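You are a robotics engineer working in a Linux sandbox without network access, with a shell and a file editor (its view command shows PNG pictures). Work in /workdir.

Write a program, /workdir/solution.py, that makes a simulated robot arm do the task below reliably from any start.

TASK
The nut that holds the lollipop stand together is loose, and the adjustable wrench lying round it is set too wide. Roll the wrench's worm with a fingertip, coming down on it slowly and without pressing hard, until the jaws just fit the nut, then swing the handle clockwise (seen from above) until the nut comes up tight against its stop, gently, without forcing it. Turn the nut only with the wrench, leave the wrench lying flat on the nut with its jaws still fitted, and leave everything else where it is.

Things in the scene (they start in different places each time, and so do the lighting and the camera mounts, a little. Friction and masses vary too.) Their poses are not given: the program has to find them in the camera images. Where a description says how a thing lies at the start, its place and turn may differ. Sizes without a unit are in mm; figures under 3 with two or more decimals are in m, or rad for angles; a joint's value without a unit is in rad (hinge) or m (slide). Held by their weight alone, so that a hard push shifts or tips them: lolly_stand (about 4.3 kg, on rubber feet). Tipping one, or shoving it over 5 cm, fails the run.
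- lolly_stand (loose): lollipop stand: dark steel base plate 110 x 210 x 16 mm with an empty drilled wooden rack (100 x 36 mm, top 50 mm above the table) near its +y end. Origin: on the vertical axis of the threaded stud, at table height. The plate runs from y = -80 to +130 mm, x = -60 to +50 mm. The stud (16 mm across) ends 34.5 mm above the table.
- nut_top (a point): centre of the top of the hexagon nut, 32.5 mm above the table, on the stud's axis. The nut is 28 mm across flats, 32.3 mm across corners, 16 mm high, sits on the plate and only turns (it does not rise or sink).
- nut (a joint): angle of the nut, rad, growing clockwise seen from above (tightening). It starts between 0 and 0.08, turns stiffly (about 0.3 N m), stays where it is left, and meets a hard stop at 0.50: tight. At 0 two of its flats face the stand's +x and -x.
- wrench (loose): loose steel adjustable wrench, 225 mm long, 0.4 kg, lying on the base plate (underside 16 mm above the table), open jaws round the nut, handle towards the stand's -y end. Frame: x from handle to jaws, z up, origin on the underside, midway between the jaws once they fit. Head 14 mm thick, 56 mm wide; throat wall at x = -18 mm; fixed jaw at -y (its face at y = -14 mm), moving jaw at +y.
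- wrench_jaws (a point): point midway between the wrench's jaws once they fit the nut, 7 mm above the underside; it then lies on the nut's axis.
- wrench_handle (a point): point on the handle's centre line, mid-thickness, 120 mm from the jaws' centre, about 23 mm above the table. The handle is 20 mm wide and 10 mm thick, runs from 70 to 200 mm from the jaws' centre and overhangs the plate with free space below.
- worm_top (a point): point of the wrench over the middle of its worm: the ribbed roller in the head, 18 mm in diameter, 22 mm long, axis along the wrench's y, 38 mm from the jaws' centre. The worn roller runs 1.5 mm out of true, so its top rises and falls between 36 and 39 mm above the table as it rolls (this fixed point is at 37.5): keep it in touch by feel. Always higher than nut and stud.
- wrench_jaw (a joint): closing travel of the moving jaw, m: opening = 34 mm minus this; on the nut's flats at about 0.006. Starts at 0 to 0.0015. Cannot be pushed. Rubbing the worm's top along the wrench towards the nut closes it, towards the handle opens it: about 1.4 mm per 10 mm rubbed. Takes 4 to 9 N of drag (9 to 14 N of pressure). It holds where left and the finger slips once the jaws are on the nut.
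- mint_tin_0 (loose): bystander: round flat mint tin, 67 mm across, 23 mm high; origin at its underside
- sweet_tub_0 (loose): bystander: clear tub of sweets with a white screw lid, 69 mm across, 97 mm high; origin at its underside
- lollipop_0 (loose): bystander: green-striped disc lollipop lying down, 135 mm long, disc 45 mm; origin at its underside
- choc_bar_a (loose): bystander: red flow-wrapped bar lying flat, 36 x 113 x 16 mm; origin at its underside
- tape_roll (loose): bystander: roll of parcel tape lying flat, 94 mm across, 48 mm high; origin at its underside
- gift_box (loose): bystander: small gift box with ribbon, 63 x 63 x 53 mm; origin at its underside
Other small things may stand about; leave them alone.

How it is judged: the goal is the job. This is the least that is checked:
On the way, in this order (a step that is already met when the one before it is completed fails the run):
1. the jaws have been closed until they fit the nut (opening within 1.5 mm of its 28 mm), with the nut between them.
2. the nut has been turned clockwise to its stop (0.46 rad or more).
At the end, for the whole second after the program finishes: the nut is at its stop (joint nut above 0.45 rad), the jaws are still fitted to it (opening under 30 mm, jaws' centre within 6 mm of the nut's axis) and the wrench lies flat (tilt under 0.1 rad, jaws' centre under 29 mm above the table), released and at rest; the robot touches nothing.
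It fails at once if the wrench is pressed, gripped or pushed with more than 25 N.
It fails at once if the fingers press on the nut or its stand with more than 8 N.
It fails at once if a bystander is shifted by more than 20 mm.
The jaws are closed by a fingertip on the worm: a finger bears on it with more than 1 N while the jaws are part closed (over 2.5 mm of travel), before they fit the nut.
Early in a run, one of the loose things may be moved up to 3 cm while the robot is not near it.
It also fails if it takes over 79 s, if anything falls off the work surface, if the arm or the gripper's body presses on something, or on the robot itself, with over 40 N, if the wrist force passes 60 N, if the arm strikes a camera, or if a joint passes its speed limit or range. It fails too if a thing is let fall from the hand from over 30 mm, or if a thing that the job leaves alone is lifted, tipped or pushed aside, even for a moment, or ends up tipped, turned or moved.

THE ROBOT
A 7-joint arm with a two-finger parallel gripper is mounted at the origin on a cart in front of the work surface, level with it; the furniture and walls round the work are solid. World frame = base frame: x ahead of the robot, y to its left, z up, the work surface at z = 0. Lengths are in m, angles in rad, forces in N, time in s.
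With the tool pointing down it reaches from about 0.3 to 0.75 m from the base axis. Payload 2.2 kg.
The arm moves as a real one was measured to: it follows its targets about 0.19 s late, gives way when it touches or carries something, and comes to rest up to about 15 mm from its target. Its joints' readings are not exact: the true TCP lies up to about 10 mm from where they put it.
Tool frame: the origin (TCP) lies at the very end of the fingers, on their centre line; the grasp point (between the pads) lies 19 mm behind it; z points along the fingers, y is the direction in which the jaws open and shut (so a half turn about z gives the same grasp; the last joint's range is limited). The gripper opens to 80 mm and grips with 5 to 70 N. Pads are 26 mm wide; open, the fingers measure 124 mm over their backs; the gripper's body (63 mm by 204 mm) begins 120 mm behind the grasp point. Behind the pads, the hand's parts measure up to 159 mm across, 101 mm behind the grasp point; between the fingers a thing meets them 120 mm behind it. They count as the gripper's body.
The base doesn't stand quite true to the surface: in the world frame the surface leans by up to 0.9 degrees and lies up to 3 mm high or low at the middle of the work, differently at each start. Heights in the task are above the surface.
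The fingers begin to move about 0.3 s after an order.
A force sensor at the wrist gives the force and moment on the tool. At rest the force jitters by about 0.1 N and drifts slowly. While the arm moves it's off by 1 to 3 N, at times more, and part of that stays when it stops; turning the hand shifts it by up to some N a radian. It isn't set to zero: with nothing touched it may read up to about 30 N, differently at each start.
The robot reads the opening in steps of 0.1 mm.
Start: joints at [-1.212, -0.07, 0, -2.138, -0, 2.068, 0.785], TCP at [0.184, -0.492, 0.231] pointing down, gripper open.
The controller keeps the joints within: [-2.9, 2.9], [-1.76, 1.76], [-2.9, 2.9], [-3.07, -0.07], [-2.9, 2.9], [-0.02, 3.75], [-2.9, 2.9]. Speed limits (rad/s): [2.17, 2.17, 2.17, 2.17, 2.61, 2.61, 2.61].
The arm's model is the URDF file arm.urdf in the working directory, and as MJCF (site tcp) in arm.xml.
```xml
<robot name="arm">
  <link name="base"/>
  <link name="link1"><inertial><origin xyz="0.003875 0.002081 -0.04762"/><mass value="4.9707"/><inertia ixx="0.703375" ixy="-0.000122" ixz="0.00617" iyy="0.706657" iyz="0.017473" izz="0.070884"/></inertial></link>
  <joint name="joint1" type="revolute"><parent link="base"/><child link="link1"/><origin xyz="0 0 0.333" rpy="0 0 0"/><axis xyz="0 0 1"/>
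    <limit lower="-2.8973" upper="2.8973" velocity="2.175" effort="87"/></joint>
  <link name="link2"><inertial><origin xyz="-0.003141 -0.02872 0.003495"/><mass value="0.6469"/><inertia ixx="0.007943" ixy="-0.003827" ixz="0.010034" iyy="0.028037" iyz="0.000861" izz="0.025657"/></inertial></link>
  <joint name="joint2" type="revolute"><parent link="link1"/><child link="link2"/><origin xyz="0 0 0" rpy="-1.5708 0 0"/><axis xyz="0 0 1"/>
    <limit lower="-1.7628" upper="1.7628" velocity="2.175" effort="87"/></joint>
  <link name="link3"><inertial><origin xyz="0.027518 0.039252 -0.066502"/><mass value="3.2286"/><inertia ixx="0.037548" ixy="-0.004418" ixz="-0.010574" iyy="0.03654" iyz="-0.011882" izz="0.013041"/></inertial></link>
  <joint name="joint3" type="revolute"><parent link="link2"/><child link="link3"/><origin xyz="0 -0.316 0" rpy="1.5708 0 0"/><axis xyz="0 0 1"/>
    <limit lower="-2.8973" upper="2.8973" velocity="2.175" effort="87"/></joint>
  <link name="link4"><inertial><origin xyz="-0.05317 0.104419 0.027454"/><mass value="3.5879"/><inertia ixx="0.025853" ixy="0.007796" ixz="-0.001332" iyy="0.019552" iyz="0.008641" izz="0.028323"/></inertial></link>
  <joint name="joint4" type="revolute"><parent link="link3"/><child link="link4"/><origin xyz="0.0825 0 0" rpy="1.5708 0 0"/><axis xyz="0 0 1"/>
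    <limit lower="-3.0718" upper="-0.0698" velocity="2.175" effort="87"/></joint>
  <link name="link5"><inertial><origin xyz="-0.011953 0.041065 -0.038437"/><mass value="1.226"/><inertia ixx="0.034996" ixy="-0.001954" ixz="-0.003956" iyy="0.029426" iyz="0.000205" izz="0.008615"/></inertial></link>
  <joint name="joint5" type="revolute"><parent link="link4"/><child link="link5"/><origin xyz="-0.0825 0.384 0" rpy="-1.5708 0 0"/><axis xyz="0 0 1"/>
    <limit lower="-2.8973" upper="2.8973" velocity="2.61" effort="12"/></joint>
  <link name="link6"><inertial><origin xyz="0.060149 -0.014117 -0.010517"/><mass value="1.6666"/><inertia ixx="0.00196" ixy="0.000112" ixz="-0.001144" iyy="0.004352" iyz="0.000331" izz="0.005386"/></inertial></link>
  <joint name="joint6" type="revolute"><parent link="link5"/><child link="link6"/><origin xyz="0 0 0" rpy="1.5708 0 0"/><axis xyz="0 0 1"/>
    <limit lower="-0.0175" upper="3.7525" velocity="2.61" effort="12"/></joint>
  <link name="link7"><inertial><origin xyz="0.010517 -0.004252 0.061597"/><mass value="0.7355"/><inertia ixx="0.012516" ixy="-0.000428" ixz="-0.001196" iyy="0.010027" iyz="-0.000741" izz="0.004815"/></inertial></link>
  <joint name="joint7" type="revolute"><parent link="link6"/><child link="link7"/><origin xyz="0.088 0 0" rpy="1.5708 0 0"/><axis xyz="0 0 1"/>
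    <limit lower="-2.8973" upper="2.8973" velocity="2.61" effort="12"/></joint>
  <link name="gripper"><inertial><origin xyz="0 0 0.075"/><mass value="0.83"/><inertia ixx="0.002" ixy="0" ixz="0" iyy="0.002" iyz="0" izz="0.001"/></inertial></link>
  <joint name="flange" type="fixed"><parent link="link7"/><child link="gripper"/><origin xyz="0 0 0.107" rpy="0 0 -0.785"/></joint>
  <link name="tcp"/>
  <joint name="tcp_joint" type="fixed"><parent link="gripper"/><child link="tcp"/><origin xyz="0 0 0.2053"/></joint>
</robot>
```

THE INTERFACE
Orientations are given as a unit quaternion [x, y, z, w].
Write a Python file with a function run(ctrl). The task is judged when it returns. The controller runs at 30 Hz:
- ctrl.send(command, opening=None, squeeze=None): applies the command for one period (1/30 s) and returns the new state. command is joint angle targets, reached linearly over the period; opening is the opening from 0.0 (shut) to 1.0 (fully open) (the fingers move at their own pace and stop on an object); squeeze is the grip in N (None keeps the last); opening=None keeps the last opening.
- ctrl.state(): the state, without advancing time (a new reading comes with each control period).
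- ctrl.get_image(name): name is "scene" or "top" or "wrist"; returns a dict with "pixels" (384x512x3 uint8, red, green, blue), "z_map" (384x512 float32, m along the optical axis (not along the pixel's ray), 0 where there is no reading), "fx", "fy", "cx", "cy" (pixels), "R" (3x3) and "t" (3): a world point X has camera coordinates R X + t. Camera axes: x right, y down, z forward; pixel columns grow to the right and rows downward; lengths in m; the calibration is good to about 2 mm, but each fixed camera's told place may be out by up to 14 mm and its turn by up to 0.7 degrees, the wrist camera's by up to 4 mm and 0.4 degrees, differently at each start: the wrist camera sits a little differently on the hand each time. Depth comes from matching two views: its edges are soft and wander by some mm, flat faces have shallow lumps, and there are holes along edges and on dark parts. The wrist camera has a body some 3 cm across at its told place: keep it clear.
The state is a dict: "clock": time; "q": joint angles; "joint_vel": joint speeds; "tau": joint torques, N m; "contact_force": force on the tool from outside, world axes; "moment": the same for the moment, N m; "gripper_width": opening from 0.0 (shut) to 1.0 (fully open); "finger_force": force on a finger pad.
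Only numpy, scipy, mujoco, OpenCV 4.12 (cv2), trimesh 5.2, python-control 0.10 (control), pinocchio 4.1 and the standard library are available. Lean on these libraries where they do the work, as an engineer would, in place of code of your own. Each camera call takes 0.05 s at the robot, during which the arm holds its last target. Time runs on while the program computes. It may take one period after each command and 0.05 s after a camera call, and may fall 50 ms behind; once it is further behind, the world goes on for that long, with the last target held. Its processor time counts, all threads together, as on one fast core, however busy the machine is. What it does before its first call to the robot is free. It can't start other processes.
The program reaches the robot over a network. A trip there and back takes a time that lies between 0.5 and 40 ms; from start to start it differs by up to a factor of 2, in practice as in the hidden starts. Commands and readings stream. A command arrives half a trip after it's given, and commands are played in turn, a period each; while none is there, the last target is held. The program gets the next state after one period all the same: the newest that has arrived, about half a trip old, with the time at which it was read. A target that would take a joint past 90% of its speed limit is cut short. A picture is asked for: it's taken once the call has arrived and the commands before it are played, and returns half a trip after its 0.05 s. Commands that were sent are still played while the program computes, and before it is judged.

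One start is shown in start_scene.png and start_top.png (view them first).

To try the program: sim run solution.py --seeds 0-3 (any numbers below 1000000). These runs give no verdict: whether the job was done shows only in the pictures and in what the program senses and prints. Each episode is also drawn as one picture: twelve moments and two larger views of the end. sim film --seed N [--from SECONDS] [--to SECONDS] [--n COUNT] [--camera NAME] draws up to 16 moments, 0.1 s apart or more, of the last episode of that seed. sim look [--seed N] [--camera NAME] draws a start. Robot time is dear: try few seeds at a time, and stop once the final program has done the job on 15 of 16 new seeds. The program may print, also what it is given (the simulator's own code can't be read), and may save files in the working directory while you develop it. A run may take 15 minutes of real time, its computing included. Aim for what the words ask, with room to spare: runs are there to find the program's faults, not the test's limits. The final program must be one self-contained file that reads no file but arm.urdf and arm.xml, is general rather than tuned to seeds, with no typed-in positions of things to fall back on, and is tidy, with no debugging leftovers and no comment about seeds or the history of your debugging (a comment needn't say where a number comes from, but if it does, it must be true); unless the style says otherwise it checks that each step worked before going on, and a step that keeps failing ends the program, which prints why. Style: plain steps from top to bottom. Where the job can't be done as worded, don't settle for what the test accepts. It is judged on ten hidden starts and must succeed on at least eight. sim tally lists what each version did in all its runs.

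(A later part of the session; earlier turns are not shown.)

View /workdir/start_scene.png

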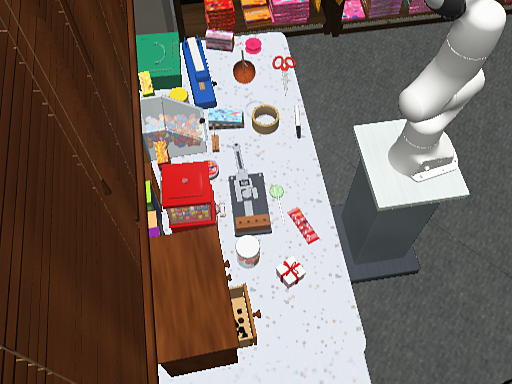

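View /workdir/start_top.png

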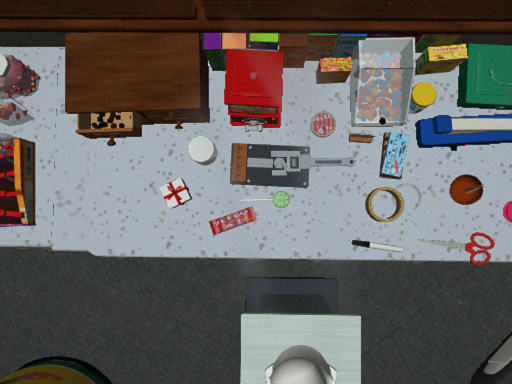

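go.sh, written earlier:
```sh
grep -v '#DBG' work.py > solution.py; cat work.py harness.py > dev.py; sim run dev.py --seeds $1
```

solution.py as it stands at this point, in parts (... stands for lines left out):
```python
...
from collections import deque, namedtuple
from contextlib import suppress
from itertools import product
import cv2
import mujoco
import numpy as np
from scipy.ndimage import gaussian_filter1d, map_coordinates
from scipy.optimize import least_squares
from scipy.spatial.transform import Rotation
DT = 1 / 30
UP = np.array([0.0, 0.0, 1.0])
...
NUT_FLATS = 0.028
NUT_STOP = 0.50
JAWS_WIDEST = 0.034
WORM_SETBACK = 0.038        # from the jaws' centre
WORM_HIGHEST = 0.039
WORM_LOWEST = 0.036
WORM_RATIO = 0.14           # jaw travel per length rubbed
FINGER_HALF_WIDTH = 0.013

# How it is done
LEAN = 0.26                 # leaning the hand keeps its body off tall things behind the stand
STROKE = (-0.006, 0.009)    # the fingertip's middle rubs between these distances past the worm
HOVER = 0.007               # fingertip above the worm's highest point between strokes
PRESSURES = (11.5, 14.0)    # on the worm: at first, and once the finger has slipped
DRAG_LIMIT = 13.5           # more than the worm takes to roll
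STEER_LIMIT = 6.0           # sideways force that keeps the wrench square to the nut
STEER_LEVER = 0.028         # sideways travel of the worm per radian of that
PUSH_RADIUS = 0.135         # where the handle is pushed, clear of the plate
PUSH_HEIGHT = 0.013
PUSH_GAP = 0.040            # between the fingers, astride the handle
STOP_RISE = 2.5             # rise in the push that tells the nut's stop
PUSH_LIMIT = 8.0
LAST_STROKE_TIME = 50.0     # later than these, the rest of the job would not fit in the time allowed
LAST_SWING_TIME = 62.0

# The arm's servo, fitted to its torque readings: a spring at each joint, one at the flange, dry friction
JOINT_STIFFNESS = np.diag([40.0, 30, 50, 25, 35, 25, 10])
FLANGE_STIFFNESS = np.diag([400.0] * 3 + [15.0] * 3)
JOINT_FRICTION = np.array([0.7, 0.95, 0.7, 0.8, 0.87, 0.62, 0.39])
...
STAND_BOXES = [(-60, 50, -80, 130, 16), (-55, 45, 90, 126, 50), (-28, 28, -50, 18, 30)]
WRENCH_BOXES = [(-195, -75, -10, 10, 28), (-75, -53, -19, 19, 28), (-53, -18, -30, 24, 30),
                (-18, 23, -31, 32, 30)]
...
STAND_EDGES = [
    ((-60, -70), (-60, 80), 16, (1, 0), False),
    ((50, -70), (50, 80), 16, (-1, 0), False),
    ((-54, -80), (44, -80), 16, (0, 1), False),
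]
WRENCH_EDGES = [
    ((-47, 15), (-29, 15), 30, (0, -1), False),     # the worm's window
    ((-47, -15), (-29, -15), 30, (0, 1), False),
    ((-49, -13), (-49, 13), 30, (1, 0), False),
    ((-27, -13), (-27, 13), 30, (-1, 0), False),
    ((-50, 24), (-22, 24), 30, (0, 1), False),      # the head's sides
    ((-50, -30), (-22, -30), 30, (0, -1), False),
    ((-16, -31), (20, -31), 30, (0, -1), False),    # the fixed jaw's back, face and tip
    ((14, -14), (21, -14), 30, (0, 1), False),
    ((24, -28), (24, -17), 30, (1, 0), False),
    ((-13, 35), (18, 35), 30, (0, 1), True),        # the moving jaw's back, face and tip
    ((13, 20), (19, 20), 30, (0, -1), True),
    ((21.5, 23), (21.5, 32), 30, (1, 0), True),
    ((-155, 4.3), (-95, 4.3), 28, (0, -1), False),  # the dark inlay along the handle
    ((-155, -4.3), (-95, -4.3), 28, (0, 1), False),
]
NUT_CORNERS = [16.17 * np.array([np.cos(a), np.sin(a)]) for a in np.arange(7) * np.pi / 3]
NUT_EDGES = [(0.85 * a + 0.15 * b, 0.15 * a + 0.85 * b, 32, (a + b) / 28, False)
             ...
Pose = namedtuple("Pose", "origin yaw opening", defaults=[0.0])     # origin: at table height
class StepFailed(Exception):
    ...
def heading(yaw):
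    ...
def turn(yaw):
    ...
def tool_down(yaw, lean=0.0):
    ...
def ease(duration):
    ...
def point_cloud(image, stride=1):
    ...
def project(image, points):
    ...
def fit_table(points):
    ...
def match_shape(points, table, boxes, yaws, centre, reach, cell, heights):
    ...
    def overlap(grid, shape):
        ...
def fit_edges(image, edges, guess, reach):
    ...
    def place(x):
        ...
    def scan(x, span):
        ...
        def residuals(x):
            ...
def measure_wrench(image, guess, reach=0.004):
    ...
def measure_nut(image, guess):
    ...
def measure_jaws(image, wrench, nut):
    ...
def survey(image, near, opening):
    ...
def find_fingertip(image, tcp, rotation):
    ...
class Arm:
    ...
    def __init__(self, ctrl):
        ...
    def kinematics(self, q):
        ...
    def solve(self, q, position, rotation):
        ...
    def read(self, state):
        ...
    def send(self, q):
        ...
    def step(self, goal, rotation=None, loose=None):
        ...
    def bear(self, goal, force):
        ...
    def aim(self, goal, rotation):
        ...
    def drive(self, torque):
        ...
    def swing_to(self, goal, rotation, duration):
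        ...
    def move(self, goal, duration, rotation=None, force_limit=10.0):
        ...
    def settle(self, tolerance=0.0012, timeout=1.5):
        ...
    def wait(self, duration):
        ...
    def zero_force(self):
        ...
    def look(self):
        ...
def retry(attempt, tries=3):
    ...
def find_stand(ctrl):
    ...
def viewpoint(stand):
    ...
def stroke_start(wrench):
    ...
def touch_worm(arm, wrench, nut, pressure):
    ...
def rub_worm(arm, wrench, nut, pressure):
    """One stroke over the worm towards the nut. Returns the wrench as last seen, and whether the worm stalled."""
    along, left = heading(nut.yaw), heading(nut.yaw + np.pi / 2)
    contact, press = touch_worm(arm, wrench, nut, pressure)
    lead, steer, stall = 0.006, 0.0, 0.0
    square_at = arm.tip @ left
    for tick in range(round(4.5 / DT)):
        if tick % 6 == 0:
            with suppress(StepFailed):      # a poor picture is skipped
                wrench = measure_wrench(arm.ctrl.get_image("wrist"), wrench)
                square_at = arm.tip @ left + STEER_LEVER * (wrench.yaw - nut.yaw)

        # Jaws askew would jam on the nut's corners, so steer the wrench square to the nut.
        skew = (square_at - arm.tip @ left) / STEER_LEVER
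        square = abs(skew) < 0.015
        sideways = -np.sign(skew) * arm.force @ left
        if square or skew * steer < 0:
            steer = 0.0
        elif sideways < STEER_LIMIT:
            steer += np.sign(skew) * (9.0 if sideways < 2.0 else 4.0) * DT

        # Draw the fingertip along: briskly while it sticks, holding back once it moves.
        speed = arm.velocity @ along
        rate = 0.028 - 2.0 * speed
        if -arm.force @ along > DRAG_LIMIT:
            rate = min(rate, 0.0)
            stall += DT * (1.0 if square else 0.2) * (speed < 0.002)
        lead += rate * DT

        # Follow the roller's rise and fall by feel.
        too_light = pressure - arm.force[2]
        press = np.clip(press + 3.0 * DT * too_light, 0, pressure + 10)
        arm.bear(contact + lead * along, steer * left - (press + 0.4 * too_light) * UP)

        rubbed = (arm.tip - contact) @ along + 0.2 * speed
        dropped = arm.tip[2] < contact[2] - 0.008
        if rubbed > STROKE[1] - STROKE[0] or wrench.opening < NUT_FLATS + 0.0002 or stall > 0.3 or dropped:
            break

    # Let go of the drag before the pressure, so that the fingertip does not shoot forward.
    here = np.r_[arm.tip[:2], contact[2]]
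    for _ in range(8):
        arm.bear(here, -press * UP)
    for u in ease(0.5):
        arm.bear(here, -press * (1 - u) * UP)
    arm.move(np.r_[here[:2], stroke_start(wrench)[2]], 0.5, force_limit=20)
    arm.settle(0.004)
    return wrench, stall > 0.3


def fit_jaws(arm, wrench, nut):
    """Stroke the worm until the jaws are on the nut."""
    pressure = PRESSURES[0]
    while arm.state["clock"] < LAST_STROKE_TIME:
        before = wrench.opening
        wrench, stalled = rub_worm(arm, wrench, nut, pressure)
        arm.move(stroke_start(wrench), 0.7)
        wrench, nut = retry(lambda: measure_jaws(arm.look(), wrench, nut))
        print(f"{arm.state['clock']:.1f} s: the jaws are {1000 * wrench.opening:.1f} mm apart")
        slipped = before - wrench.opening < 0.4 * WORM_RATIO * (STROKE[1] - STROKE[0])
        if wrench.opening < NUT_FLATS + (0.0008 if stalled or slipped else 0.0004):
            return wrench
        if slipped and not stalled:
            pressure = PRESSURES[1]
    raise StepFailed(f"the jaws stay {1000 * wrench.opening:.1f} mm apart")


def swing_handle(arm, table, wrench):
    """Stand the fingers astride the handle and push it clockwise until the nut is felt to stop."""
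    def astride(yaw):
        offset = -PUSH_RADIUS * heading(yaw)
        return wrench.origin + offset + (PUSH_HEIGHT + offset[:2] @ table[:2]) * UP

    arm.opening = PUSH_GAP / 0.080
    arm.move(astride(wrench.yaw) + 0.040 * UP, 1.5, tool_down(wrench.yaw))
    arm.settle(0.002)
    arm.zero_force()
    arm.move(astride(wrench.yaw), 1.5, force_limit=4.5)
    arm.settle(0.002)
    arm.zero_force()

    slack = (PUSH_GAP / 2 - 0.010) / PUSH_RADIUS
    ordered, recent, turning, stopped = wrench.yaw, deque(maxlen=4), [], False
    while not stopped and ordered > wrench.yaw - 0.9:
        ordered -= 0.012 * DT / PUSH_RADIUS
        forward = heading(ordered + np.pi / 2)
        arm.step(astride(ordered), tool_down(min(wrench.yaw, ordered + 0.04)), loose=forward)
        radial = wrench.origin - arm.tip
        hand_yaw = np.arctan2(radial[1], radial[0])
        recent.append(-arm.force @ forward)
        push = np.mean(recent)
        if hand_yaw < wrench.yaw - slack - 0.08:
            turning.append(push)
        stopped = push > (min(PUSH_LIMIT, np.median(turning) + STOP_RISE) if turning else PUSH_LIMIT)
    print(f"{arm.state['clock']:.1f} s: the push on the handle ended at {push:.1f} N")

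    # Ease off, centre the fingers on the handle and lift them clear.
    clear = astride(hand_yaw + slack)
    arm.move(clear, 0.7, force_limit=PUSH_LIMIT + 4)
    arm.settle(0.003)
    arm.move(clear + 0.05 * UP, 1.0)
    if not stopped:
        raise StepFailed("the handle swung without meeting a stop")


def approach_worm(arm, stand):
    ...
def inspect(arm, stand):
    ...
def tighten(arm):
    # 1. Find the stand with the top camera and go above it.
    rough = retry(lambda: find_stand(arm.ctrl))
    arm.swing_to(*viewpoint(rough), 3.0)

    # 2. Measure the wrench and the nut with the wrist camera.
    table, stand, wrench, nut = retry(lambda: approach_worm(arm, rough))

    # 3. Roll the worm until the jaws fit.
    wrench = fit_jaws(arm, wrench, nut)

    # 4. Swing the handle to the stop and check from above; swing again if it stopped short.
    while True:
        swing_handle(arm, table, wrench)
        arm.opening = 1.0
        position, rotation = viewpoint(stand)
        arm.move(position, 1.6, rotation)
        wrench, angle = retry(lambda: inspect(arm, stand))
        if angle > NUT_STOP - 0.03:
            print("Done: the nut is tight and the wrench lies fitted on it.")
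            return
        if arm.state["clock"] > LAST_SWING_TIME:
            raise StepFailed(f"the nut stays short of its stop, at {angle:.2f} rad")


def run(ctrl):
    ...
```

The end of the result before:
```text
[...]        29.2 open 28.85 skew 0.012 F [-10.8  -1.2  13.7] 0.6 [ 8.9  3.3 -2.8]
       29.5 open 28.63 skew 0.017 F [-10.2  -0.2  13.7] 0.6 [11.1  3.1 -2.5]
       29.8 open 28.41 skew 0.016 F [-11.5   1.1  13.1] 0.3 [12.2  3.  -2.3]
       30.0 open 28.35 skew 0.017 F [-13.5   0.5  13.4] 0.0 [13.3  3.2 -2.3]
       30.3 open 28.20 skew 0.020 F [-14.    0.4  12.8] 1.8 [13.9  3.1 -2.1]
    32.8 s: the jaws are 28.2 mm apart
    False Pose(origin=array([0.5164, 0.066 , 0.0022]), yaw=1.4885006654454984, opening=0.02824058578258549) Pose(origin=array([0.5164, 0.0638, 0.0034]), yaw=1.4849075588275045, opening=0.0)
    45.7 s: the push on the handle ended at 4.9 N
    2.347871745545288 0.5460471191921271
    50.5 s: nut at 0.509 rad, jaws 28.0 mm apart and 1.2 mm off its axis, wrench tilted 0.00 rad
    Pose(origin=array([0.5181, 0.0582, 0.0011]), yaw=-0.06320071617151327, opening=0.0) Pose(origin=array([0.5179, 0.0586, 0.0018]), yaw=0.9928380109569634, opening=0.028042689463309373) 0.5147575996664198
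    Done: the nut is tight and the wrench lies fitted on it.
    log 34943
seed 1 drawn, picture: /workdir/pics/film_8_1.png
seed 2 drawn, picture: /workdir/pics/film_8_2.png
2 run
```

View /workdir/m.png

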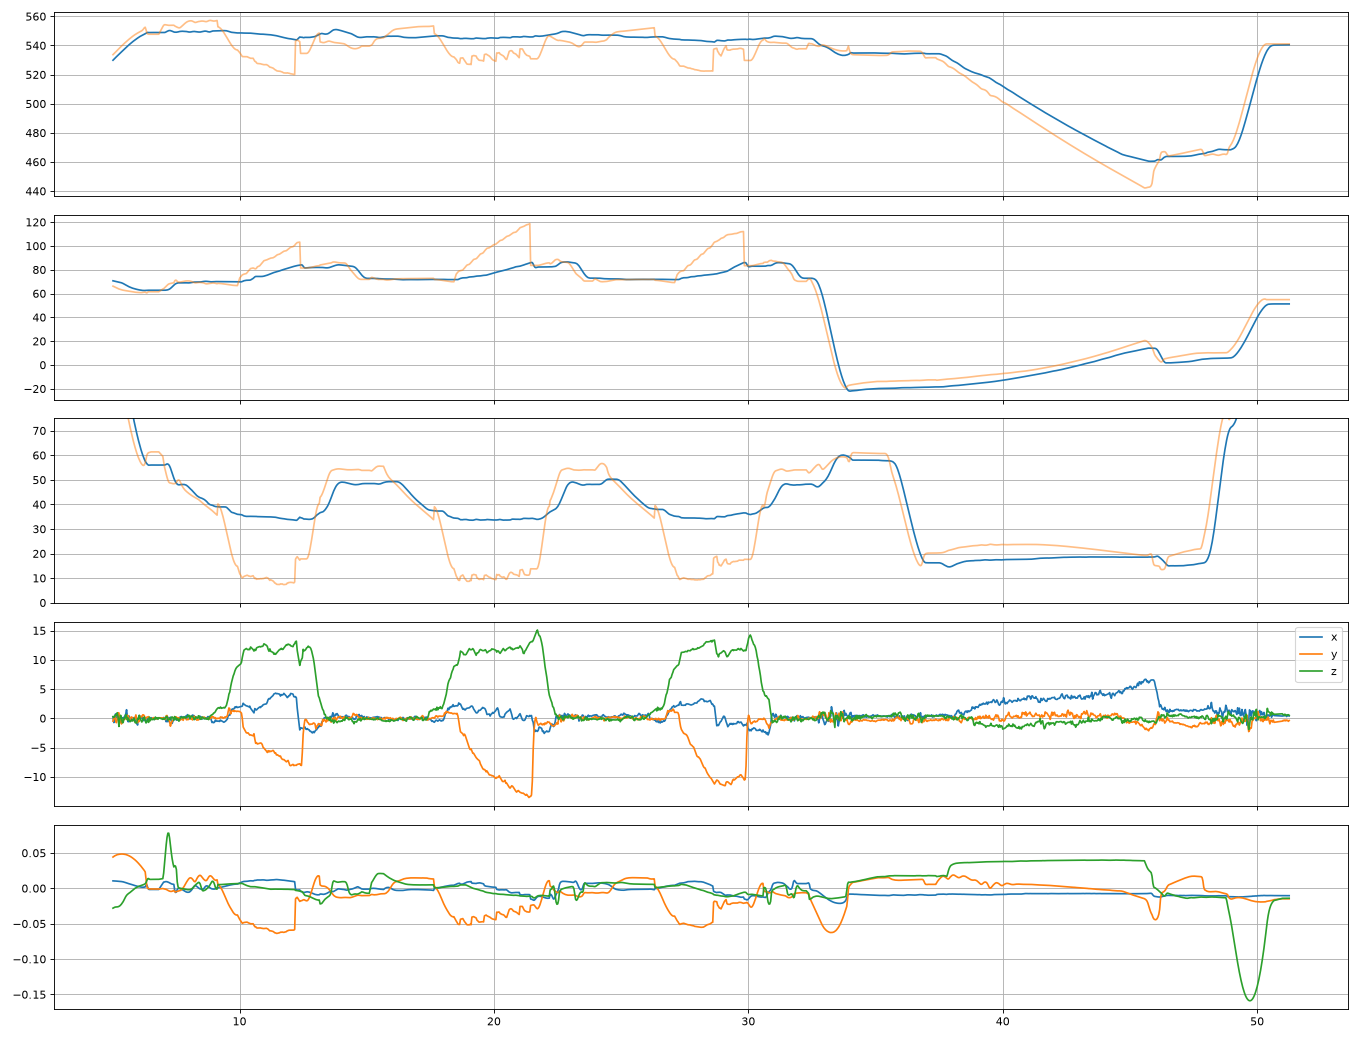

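```bash
cd /workdir; python3 - <<'E'
exec(open('ed.py').read())
rep('PRESSURES = (11.5, 14.0)    # on the worm: at first, and once the finger has slipped','PRESSURES = (11.5, 13.5)    # on the worm: at first, and after a stroke that did little')
between('DRAG_LIMIT =','STEER_LIMIT','DRAG_MARGIN = 2.0           # the drag may exceed the pressure by this much\n')
rep('> DRAG_LIMIT:','> pressure + DRAG_MARGIN:')
rep('''        arm.bear(here, -press * UP)
''','''        arm.bear(here, -0.8 * press * UP)
''')
rep('-press * (1 - u) * UP','-0.8 * press * (1 - u) * UP')
rep('''        if wrench.opening < NUT_FLATS + (0.0008 if stalled or slipped else 0.0004):
            return wrench
        if slipped and not stalled:''','''        if wrench.opening < NUT_FLATS + (0.0008 if stalled or slipped else 0.0004):
            return wrench, nut
        if slipped or stalled:''')
rep('wrench = fit_jaws(','wrench, nut = fit_jaws(')
rep('def swing_handle(arm, table, wrench):','def swing_handle(arm, table, wrench, nut):')
rep('return wrench.origin + offset +','return nut.origin + offset +')
rep('radial = wrench.origin - arm.tip','radial = nut.origin - arm.tip')
rep('swing_handle(arm, table, wrench)\n','swing_handle(arm, table, wrench, nut)\n')
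rep('LAST_STROKE_TIME = 50.0','LAST_STROKE_TIME = 47.0')
save()
E
sh go.sh 3-8 > o.txt; grep -v ' open ' o.txt | cut -c1-230
```

```text
seed 3: stopped at 58.63 s: the program stopped with an error, or used up its computing time (58.63 s, 0.68 s of it while the program computed)
  peaks (forces smoothed over 0.04 s; joint_speed as a share of its limit): {'wrist_N': 18.85, 'joint_speed': 0.33}
  printed:
    Traceback (most recent call last):
      File "/workdir/dev.py", line 632, in run
        pickle.dump((log,ims),open(f'd/r{tag}.pkl','wb'));print('log',tag)
        ~~~~~~~~~~~^^^^^^^^^^^^^^^^^^^^^^^^^^^^^^^^^^^^^^
    OSError: [Errno 27] File too large
    [ 0.0172 -0.0128 -0.007 ] Pose(origin=array([0.5074, 0.0545, 0.0011]), yaw=0.10774973334989531, opening=0.0) Pose(origin=array([0.5081, 0.0531, 0.0036]), yaw=1.633908206721557, opening=0.033783671056285054)
    [-0.0006  0.0005  0.    ] Pose(origin=array([0.5075, 0.0591, 0.0039]), yaw=1.6235852221845841, opening=0.03408832586338766) Pose(origin=array([0.5058, 0.0605, 0.0039]), yaw=1.6254101556049163, opening=0.0)
    15.0 s: the jaws are 32.7 mm apart
    False Pose(origin=array([0.5087, 0.0621, 0.004 ]), yaw=1.5790064585829657, opening=0.032698567118983744) Pose(origin=array([0.506 , 0.0609, 0.0039]), yaw=1.624391514432913, opening=0.0)
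    23.5 s: the jaws are 30.5 mm apart
    False Pose(origin=array([0.5081, 0.0622, 0.004 ]), yaw=1.6158561438081636, opening=0.030472026352010035) Pose(origin=array([0.5061, 0.0608, 0.0039]), yaw=1.6208693756468033, opening=0.0)
    32.1 s: the jaws are 28.7 mm apart
    False Pose(origin=array([0.5062, 0.0626, 0.0025]), yaw=1.6430522217321573, opening=0.028719523727371455) Pose(origin=array([0.506 , 0.0609, 0.0039]), yaw=1.6228029003633018, opening=0.0)
    40.0 s: the jaws are 28.1 mm apart
    False Pose(origin=array([0.5059, 0.0628, 0.0026]), yaw=1.6309866157874122, opening=0.02813057088006443) Pose(origin=array([0.506 , 0.0609, 0.0039]), yaw=1.6227634199171403, opening=0.0)
    53.2 s: the push on the handle ended at 4.8 N
    2.261858842014009 0.5149349299572114
    58.0 s: nut at 0.511 rad, jaws 27.9 mm apart and 0.7 mm off its axis, wrench tilted 0.00 rad
    Pose(origin=array([0.5073, 0.0545, 0.0011]), yaw=0.109742930126655, opening=0.0) Pose(origin=array([0.5071, 0.0551, 0.0023]), yaw=1.159687396796548, opening=0.027888841085450904) 0.5208518601250036
    Done: the nut is tight and the wrench lies fitted on it.
seed 4: ran (50.94 s, 0.61 s of it while the program computed)
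  peaks (forces smoothed over 0.04 s; joint_speed as a share of its limit): {'wrist_N': 18.17, 'joint_speed': 0.3}
  printed:
    [-0.003  -0.019   0.0049] Pose(origin=array([0.5504, 0.1048, 0.0013]), yaw=-0.029344343816767832, opening=0.0) Pose(origin=array([0.5525, 0.1034, 0.0035]), yaw=1.4944737802841006, opening=0.033806242390580374)
    [-0.0001  0.0002  0.    ] Pose(origin=array([0.5519, 0.1083, 0.0037]), yaw=1.4889168007980915, opening=0.033794602809619816) Pose(origin=array([0.5498, 0.1099, 0.0037]), yaw=1.4765502824603332, opening=0.0)
    14.6 s: the jaws are 32.1 mm apart
    False Pose(origin=array([0.5536, 0.1111, 0.0038]), yaw=1.4667996076375227, opening=0.03208332358691043) Pose(origin=array([0.5501, 0.1101, 0.0037]), yaw=1.4756156736720574, opening=0.0)
    22.9 s: the jaws are 30.0 mm apart
    False Pose(origin=array([0.5515, 0.1115, 0.0038]), yaw=1.486967075739195, opening=0.03004649710822164) Pose(origin=array([0.5499, 0.1102, 0.0037]), yaw=1.4747419023009796, opening=0.0)
    31.6 s: the jaws are 28.6 mm apart
    True Pose(origin=array([0.5503, 0.1122, 0.0022]), yaw=1.4761145914460394, opening=0.028552324526830996) Pose(origin=array([0.5501, 0.1103, 0.0037]), yaw=1.475947242612853, opening=0.0)
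    44.1 s: the push on the handle ended at 4.8 N
    2.2426861608000177 0.49402255109371906
    49.0 s: nut at 0.512 rad, jaws 28.5 mm apart and 1.1 mm off its axis, wrench tilted 0.01 rad
    Pose(origin=array([0.5501, 0.1039, 0.001 ]), yaw=-0.02639318940521166, opening=0.0) Pose(origin=array([0.5508, 0.105 , 0.0022]), yaw=1.021201657467297, opening=0.028537193341663568) 0.5232014799223879
    Done: the nut is tight and the wrench lies fitted on it.
    log 30816
seed 5: stopped at 57.72 s: the program stopped with an error, or used up its computing time (57.72 s, 0.54 s of it while the program computed)
  peaks (forces smoothed over 0.04 s; joint_speed as a share of its limit): {'wrist_N': 18.58, 'joint_speed': 0.3}
  printed:
    Traceback (most recent call last):
      File "/workdir/dev.py", line 632, in run
        pickle.dump((log,ims),open(f'd/r{tag}.pkl','wb'));print('log',tag)
        ~~~~~~~~~~~^^^^^^^^^^^^^^^^^^^^^^^^^^^^^^^^^^^^^^
    OSError: [Errno 27] File too large
    [ 0.0074 -0.0016 -0.0038] Pose(origin=array([0.543 , 0.1105, 0.0001]), yaw=0.025333500632576028, opening=0.0) Pose(origin=array([0.5441, 0.1083, 0.0021]), yaw=1.5323622723600885, opening=0.03328586737832042)
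    [0.002  0.0013 0.    ] Pose(origin=array([0.5433, 0.1135, 0.0026]), yaw=1.5216150683952718, opening=0.03327033607838161) Pose(origin=array([0.5418, 0.1149, 0.0026]), yaw=1.589282158155273, opening=0.0)
    15.5 s: the jaws are 31.7 mm apart
    False Pose(origin=array([0.5449, 0.1167, 0.0028]), yaw=1.6006964680186075, opening=0.031705342746302705) Pose(origin=array([0.5419, 0.1152, 0.0026]), yaw=1.5978117521682684, opening=0.0)
    24.0 s: the jaws are 29.7 mm apart
    False Pose(origin=array([0.5423, 0.1167, 0.0028]), yaw=1.6561883254084013, opening=0.029691329111361603) Pose(origin=array([0.5417, 0.1152, 0.0026]), yaw=1.59961905670466, opening=0.0)
    32.0 s: the jaws are 28.5 mm apart
    False Pose(origin=array([0.5417, 0.1173, 0.0012]), yaw=1.5946753123958184, opening=0.028513756697035843) Pose(origin=array([0.5419, 0.1153, 0.0026]), yaw=1.594445518719621, opening=0.0)
    40.2 s: the jaws are 28.5 mm apart
    False Pose(origin=array([0.5417, 0.1174, 0.0013]), yaw=1.5930748189274933, opening=0.028522408940262922) Pose(origin=array([0.5418, 0.1154, 0.0026]), yaw=1.5998006361447545, opening=0.0)
    53.3 s: the push on the handle ended at 4.4 N
    1.858062766623859 0.5540546726276594
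    57.1 s: nut at 0.514 rad, jaws 28.6 mm apart and 1.2 mm off its axis, wrench tilted 0.00 rad
    Pose(origin=array([ 0.543,  0.11 , -0.   ]), yaw=0.02800399755248645, opening=0.0) Pose(origin=array([0.5434, 0.1103, 0.0008]), yaw=1.0820770726532467, opening=0.02855137103535846) 0.5167232516941362
    Done: the nut is tight and the wrench lies fitted on it.
seed 6: stopped at 58.83 s: the program stopped with an error, or used up its computing time (58.83 s, 0.48 s of it while the program computed)
  peaks (forces smoothed over 0.04 s; joint_speed as a share of its limit): {'wrist_N': 18.94, 'joint_speed': 0.29}
  printed:
    Traceback (most recent call last):
      File "/workdir/dev.py", line 632, in run
        pickle.dump((log,ims),open(f'd/r{tag}.pkl','wb'));print('log',tag)
        ~~~~~~~~~~~^^^^^^^^^^^^^^^^^^^^^^^^^^^^^^^^^^^^^^
    OSError: [Errno 27] File too large
    [-0.0073 -0.0154  0.0111] Pose(origin=array([0.566 , 0.0532, 0.0063]), yaw=-0.08036152066346573, opening=0.0) Pose(origin=array([0.5688, 0.0517, 0.0084]), yaw=1.4626007243675256, opening=0.03443332418592323)
    [-0.0011  0.0013  0.    ] Pose(origin=array([0.5674, 0.0573, 0.0088]), yaw=1.455923241854021, opening=0.034310578480089046) Pose(origin=array([0.5649, 0.0587, 0.0088]), yaw=1.436172530199268, opening=0.0)
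    14.9 s: the jaws are 32.7 mm apart
    False Pose(origin=array([0.5692, 0.0598, 0.009 ]), yaw=1.4160420116112895, opening=0.03268025638682449) Pose(origin=array([0.5651, 0.0591, 0.0088]), yaw=1.4368356985750677, opening=0.0)
    24.0 s: the jaws are 30.6 mm apart
    False Pose(origin=array([0.5671, 0.0602, 0.009 ]), yaw=1.4466064765791362, opening=0.030640009973896862) Pose(origin=array([0.565 , 0.0591, 0.0088]), yaw=1.4350817646104441, opening=0.0)
    32.5 s: the jaws are 28.6 mm apart
    False Pose(origin=array([0.5652, 0.0609, 0.0076]), yaw=1.4415925198811117, opening=0.02857840955659969) Pose(origin=array([0.565 , 0.0592, 0.0088]), yaw=1.438704458384344, opening=0.0)
    40.8 s: the jaws are 28.5 mm apart
    True Pose(origin=array([0.5652, 0.0611, 0.0075]), yaw=1.4297872582280426, opening=0.028458702172497772) Pose(origin=array([0.565 , 0.0592, 0.0088]), yaw=1.4319836289718224, opening=0.0)
    53.2 s: the push on the handle ended at 4.1 N
    1.6319660332677897 0.502495711753105
    58.2 s: nut at 0.508 rad, jaws 28.6 mm apart and 0.9 mm off its axis, wrench tilted 0.02 rad
    Pose(origin=array([0.566 , 0.0529, 0.0063]), yaw=-0.07948295467440866, opening=0.0) Pose(origin=array([0.5668, 0.0535, 0.0072]), yaw=0.9661533403673686, opening=0.028633828874497235) 0.5251600317531193
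    Done: the nut is tight and the wrench lies fitted on it.
seed 7: stopped at 60.46 s: the program stopped with an error, or used up its computing time (60.46 s, 0.5 s of it while the program computed)
  peaks (forces smoothed over 0.04 s; joint_speed as a share of its limit): {'wrist_N': 18.43, 'joint_speed': 0.34}
  printed:
    Traceback (most recent call last):
      File "/workdir/dev.py", line 632, in run
        pickle.dump((log,ims),open(f'd/r{tag}.pkl','wb'));print('log',tag)
        ~~~~~~~~~~~^^^^^^^^^^^^^^^^^^^^^^^^^^^^^^^^^^^^^^
    OSError: [Errno 27] File too large
    [ 0.0152 -0.0066 -0.0024] Pose(origin=array([0.5402, 0.0991, 0.0051]), yaw=-0.004593175223294696, opening=0.0) Pose(origin=array([0.5414, 0.0979, 0.0075]), yaw=1.6117451455300416, opening=0.03373545273070911)
    [-0.0009 -0.001   0.    ] Pose(origin=array([0.5398, 0.1034, 0.0072]), yaw=1.6000155961067681, opening=0.03386232916989147) Pose(origin=array([0.538 , 0.1041, 0.0072]), yaw=1.5102217162483353, opening=0.0)
    15.8 s: the jaws are 32.1 mm apart
    False Pose(origin=array([0.5409, 0.106 , 0.0073]), yaw=1.5051286447420689, opening=0.03214935701746465) Pose(origin=array([0.5381, 0.1046, 0.0072]), yaw=1.5029315206020055, opening=0.0)
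    24.6 s: the jaws are 29.9 mm apart
    False Pose(origin=array([0.5393, 0.106 , 0.0073]), yaw=1.5303881521905665, opening=0.029922030321939286) Pose(origin=array([0.538 , 0.1046, 0.0072]), yaw=1.5069450348402793, opening=0.0)
    33.4 s: the jaws are 28.4 mm apart
    False Pose(origin=array([0.5383, 0.1067, 0.0058]), yaw=1.5050205765693083, opening=0.02841998365936578) Pose(origin=array([0.5383, 0.1047, 0.0072]), yaw=1.5061116815541562, opening=0.0)
    42.0 s: the jaws are 28.5 mm apart
    False Pose(origin=array([0.5383, 0.1068, 0.0059]), yaw=1.4999989772293831, opening=0.028468110743517062) Pose(origin=array([0.5382, 0.1048, 0.0072]), yaw=1.5027283929659858, opening=0.0)
    54.8 s: the push on the handle ended at 4.5 N
    1.8663154682118912 0.5086536112186841
    59.9 s: nut at 0.512 rad, jaws 28.5 mm apart and 0.8 mm off its axis, wrench tilted 0.01 rad
    Pose(origin=array([0.5401, 0.0986, 0.005 ]), yaw=-0.001133353670188094, opening=0.0) Pose(origin=array([0.5402, 0.0986, 0.006 ]), yaw=1.0506373762097911, opening=0.028497139620761683) 0.5190255969149173
    Done: the nut is tight and the wrench lies fitted on it.
seed 8: ran (53.21 s, 0.49 s of it while the program computed)
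  peaks (forces smoothed over 0.04 s; joint_speed as a share of its limit): {'wrist_N': 18.42, 'joint_speed': 0.3}
  printed:
    [ 0.0048 -0.0174  0.0021] Pose(origin=array([0.527 , 0.1023, 0.003 ]), yaw=-0.08182837757520567, opening=0.0) Pose(origin=array([0.529 , 0.101 , 0.0053]), yaw=1.4379332346522504, opening=0.03354155847202989)
    [-0.0017 -0.0012  0.    ] Pose(origin=array([0.5272, 0.1068, 0.0048]), yaw=1.429811972739905, opening=0.03372573492916922) Pose(origin=array([0.5247, 0.108 , 0.0048]), yaw=1.4606778116265962, opening=0.0)
    15.0 s: the jaws are 32.1 mm apart
    False Pose(origin=array([0.5283, 0.1092, 0.0048]), yaw=1.4813041505664053, opening=0.03210893163245606) Pose(origin=array([0.5248, 0.1082, 0.0048]), yaw=1.4633332782496156, opening=0.0)
    23.7 s: the jaws are 29.9 mm apart
    False Pose(origin=array([0.5262, 0.1095, 0.005 ]), yaw=1.4643745022833563, opening=0.029916546306812366) Pose(origin=array([0.5247, 0.1083, 0.0048]), yaw=1.4596390606542005, opening=0.0)
    33.1 s: the jaws are 28.3 mm apart
    True Pose(origin=array([0.5248, 0.1104, 0.0035]), yaw=1.4645177284103377, opening=0.028261319567388806) Pose(origin=array([0.5248, 0.1084, 0.0048]), yaw=1.4680669753967386, opening=0.0)
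    46.2 s: the push on the handle ended at 5.5 N
    2.7655105780447213 0.5350089555850758
    51.3 s: nut at 0.501 rad, jaws 28.3 mm apart and 1.2 mm off its axis, wrench tilted 0.01 rad
    Pose(origin=array([0.5271, 0.1021, 0.003 ]), yaw=-0.07825501322435707, opening=0.0) Pose(origin=array([0.5275, 0.1029, 0.004 ]), yaw=0.9690361840399133, opening=0.028310766030356385) 0.5235051295306261
    Done: the nut is tight and the wrench lies fitted on it.
    log 16577
seed 3 drawn, picture: /workdir/pics/film_14_3.png
seed 4 drawn, picture: /workdir/pics/film_14_4.png
seed 5 drawn, picture: /workdir/pics/film_14_5.png
seed 6 drawn, picture: /workdir/pics/film_14_6.png
seed 7 drawn, picture: /workdir/pics/film_14_7.png
seed 8 drawn, picture: /workdir/pics/film_14_8.png
6 run
```

```bash
cd /workdir; awk '/^seed [567]:/{print $1,$2} / open /{if($1>34)print}' o.txt; sed -i "s/pickle.dump((log,ims)/pickle.dump((log,ims[:3]+ims[-2:])/" harness.py; rm d/*.pkl.tmp 2>/dev/null; ls -la d
```

View /workdir/pics/film_14_6.png

```text
       35.1 open 28.55 skew 0.025 F [ 0.3 -1.6  8.9] 0.0 [-0.1  2.1 -2.5]
       35.4 open 28.69 skew 0.019 F [-2.5 -2.6 11.2] 1.6 [ 0.8  2.4 -3.1]
       35.6 open 28.65 skew 0.021 F [-4.2 -2.3 11.5] 2.4 [ 1.2  2.5 -3.2]
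       35.9 open 28.72 skew 0.016 F [-6.2 -2.  11.7] 3.2 [ 2.   2.5 -3.2]
       36.1 open 28.57 skew 0.018 F [-7.9 -1.  11.3] 0.3 [ 2.6  2.3 -3.1]
       36.4 open 28.35 skew 0.020 F [-9.2 -0.6 11.6] 2.1 [ 3.7  2.3 -3.1]
       36.7 open 28.34 skew 0.020 F [-10.3  -0.8  12.6] 3.9 [ 4.7  2.5 -3.2]
       36.9 open 28.47 skew 0.010 F [-11.9   0.7  12.4] 0.3 [ 5.7  2.1 -3. ]
       37.2 open 28.38 skew 0.012 F [-13.1   0.5  12.2] 0.0 [ 6.5  2.1 -3. ]
       37.5 open 28.19 skew 0.017 F [-14.4   0.8  12.7] 0.0 [ 7.4  2.  -2.9]
seed 5:
       34.7 open 28.49 skew 0.002 F [ 0.2 -2.   8.6] 0.0 [ 0.1  2.7 -2.4]
       35.0 open 28.50 skew 0.003 F [-2.1 -2.6 10.5] 0.0 [ 0.7  3.1 -3. ]
       35.2 open 28.51 skew 0.002 F [-3.6 -2.8 10.3] 0.0 [ 1.2  3.1 -3. ]
       35.5 open 28.53 skew 0.002 F [-5.9 -3.1 11. ] 0.0 [ 1.9  3.1 -3.1]
       35.7 open 28.52 skew 0.002 F [-7.6 -2.6 11.3] 0.0 [ 2.4  3.1 -3.1]
       36.0 open 28.53 skew 0.002 F [-9.4 -2.6 11.4] 0.0 [ 3.   3.1 -3.2]
       36.3 open 28.49 skew 0.002 F [-10.9  -2.5  11.8] 0.0 [ 3.5  3.  -3.2]
       36.5 open 28.50 skew 0.002 F [-12.6  -2.1  12. ] 0.0 [ 4.2  2.9 -3.2]
       36.8 open 28.49 skew 0.002 F [-13.6  -1.8  11.9] 0.0 [ 6.   3.1 -3.2]
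       37.0 open 28.46 skew 0.003 F [-13.7  -1.5  11.8] 0.0 [ 7.9  3.3 -3.1]
       37.3 open 28.51 skew 0.002 F [-13.3  -1.2  12. ] 0.0 [ 9.5  3.5 -3.1]
       37.6 open 28.49 skew 0.002 F [-13.8  -1.6  11.5] 0.0 [11.   3.6 -3.1]
seed 6:
       35.7 open 28.58 skew 0.005 F [ 0.6 -2.7  8.3] 0.0 [-0.1  2.2 -2.4]
       36.0 open 28.53 skew 0.002 F [-1.8 -3.5 10.5] 0.0 [ 0.6  2.7 -3. ]
       36.2 open 28.52 skew 0.003 F [-3.1 -3.6 10.9] 0.0 [ 1.   2.7 -3. ]
       36.5 open 28.59 skew -0.002 F [-5.1 -3.5 11. ] 0.0 [ 1.7  2.9 -3. ]
       36.7 open 28.58 skew -0.005 F [-6.9 -3.4 11.5] 0.0 [ 2.4  3.  -3.1]
       37.0 open 28.59 skew -0.007 F [-8.5 -3.  11.5] 0.0 [ 2.9  3.  -3.1]
       37.2 open 28.45 skew -0.006 F [-10.2  -2.9  11.7] 0.0 [ 3.8  2.9 -3. ]
       37.5 open 28.48 skew -0.005 F [-12.2  -2.7  12. ] 0.0 [ 4.6  2.8 -3. ]
       37.7 open 28.44 skew -0.006 F [-13.5  -2.4  12. ] 0.0 [ 5.3  2.7 -3. ]
       38.0 open 28.45 skew -0.005 F [-14.2  -2.4  12. ] 0.0 [ 5.9  2.6 -2.9]
       38.2 open 28.44 skew -0.005 F [-14.   -2.3  12. ] 0.0 [ 5.9  2.6 -2.9]
seed 7:
       36.4 open 28.44 skew -0.001 F [ 0.3 -2.3  8.1] 0.0 [-0.2  2.7 -2.4]
       36.7 open 28.41 skew -0.003 F [-1.7 -3.5 10.4] 0.0 [ 0.3  3.1 -3.1]
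       36.9 open 28.47 skew -0.003 F [-3.2 -3.2 10.7] 0.0 [ 0.9  3.1 -3.1]
       37.2 open 28.45 skew -0.003 F [-5.9 -3.2 11. ] 0.0 [ 1.6  3.1 -3.2]
       37.5 open 28.40 skew -0.002 F [-7.7 -2.7 11.4] 0.0 [ 2.2  3.  -3.2]
       37.7 open 28.42 skew -0.002 F [-9.4 -3.  11.6] 0.0 [ 2.8  2.9 -3.3]
       38.0 open 28.43 skew -0.003 F [-11.2  -2.3  11.6] 0.0 [ 3.4  2.8 -3.3]
       38.2 open 28.45 skew -0.002 F [-12.7  -2.   12.1] 0.0 [ 4.   2.7 -3.3]
       38.5 open 28.42 skew -0.002 F [-13.7  -1.5  11.7] 0.0 [ 5.3  2.8 -3.2]
       38.8 open 28.50 skew -0.002 F [-13.3  -2.2  12. ] 0.0 [ 7.2  3.1 -3.2]
       39.0 open 28.47 skew -0.001 F [-13.3  -2.1  11.7] 0.0 [ 9.1  3.3 -3.1]
       39.3 open 28.47 skew -0.001 F [-13.3  -1.4  11.9] 0.0 [11.2  3.6 -3.1]
total 523160
drwxr-xr-x 2 agent agent     4096 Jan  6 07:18 .
drwxr-xr-x 6 agent agent     4096 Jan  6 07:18 ..
-rw-r--r-- 1 agent agent  4130422 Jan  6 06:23 e0.pkl
-rw-r--r-- 1 agent agent 15539261 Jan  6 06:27 e1.pkl
-rw-r--r-- 1 agent agent 67108864 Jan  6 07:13 r09738.pkl
-rw-r--r-- 1 agent agent 67108864 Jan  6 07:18 r10464.pkl
-rw-r--r-- 1 agent agent 61320448 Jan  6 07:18 r16577.pkl
-rw-r--r-- 1 agent agent 67108864 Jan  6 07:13 r18301.pkl
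-rw-r--r-- 1 agent agent 67108864 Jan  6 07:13 r22359.pkl
-rw-r--r-- 1 agent agent 13370976 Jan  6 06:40 r23295.pkl
-rw-r--r-- 1 agent agent 55807382 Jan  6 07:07 r23416.pkl
-rw-r--r-- 1 agent agent 59909357 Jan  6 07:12 r30816.pkl
-rw-r--r-- 1 agent agent 57180889 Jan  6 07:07 r34943.pkl
```

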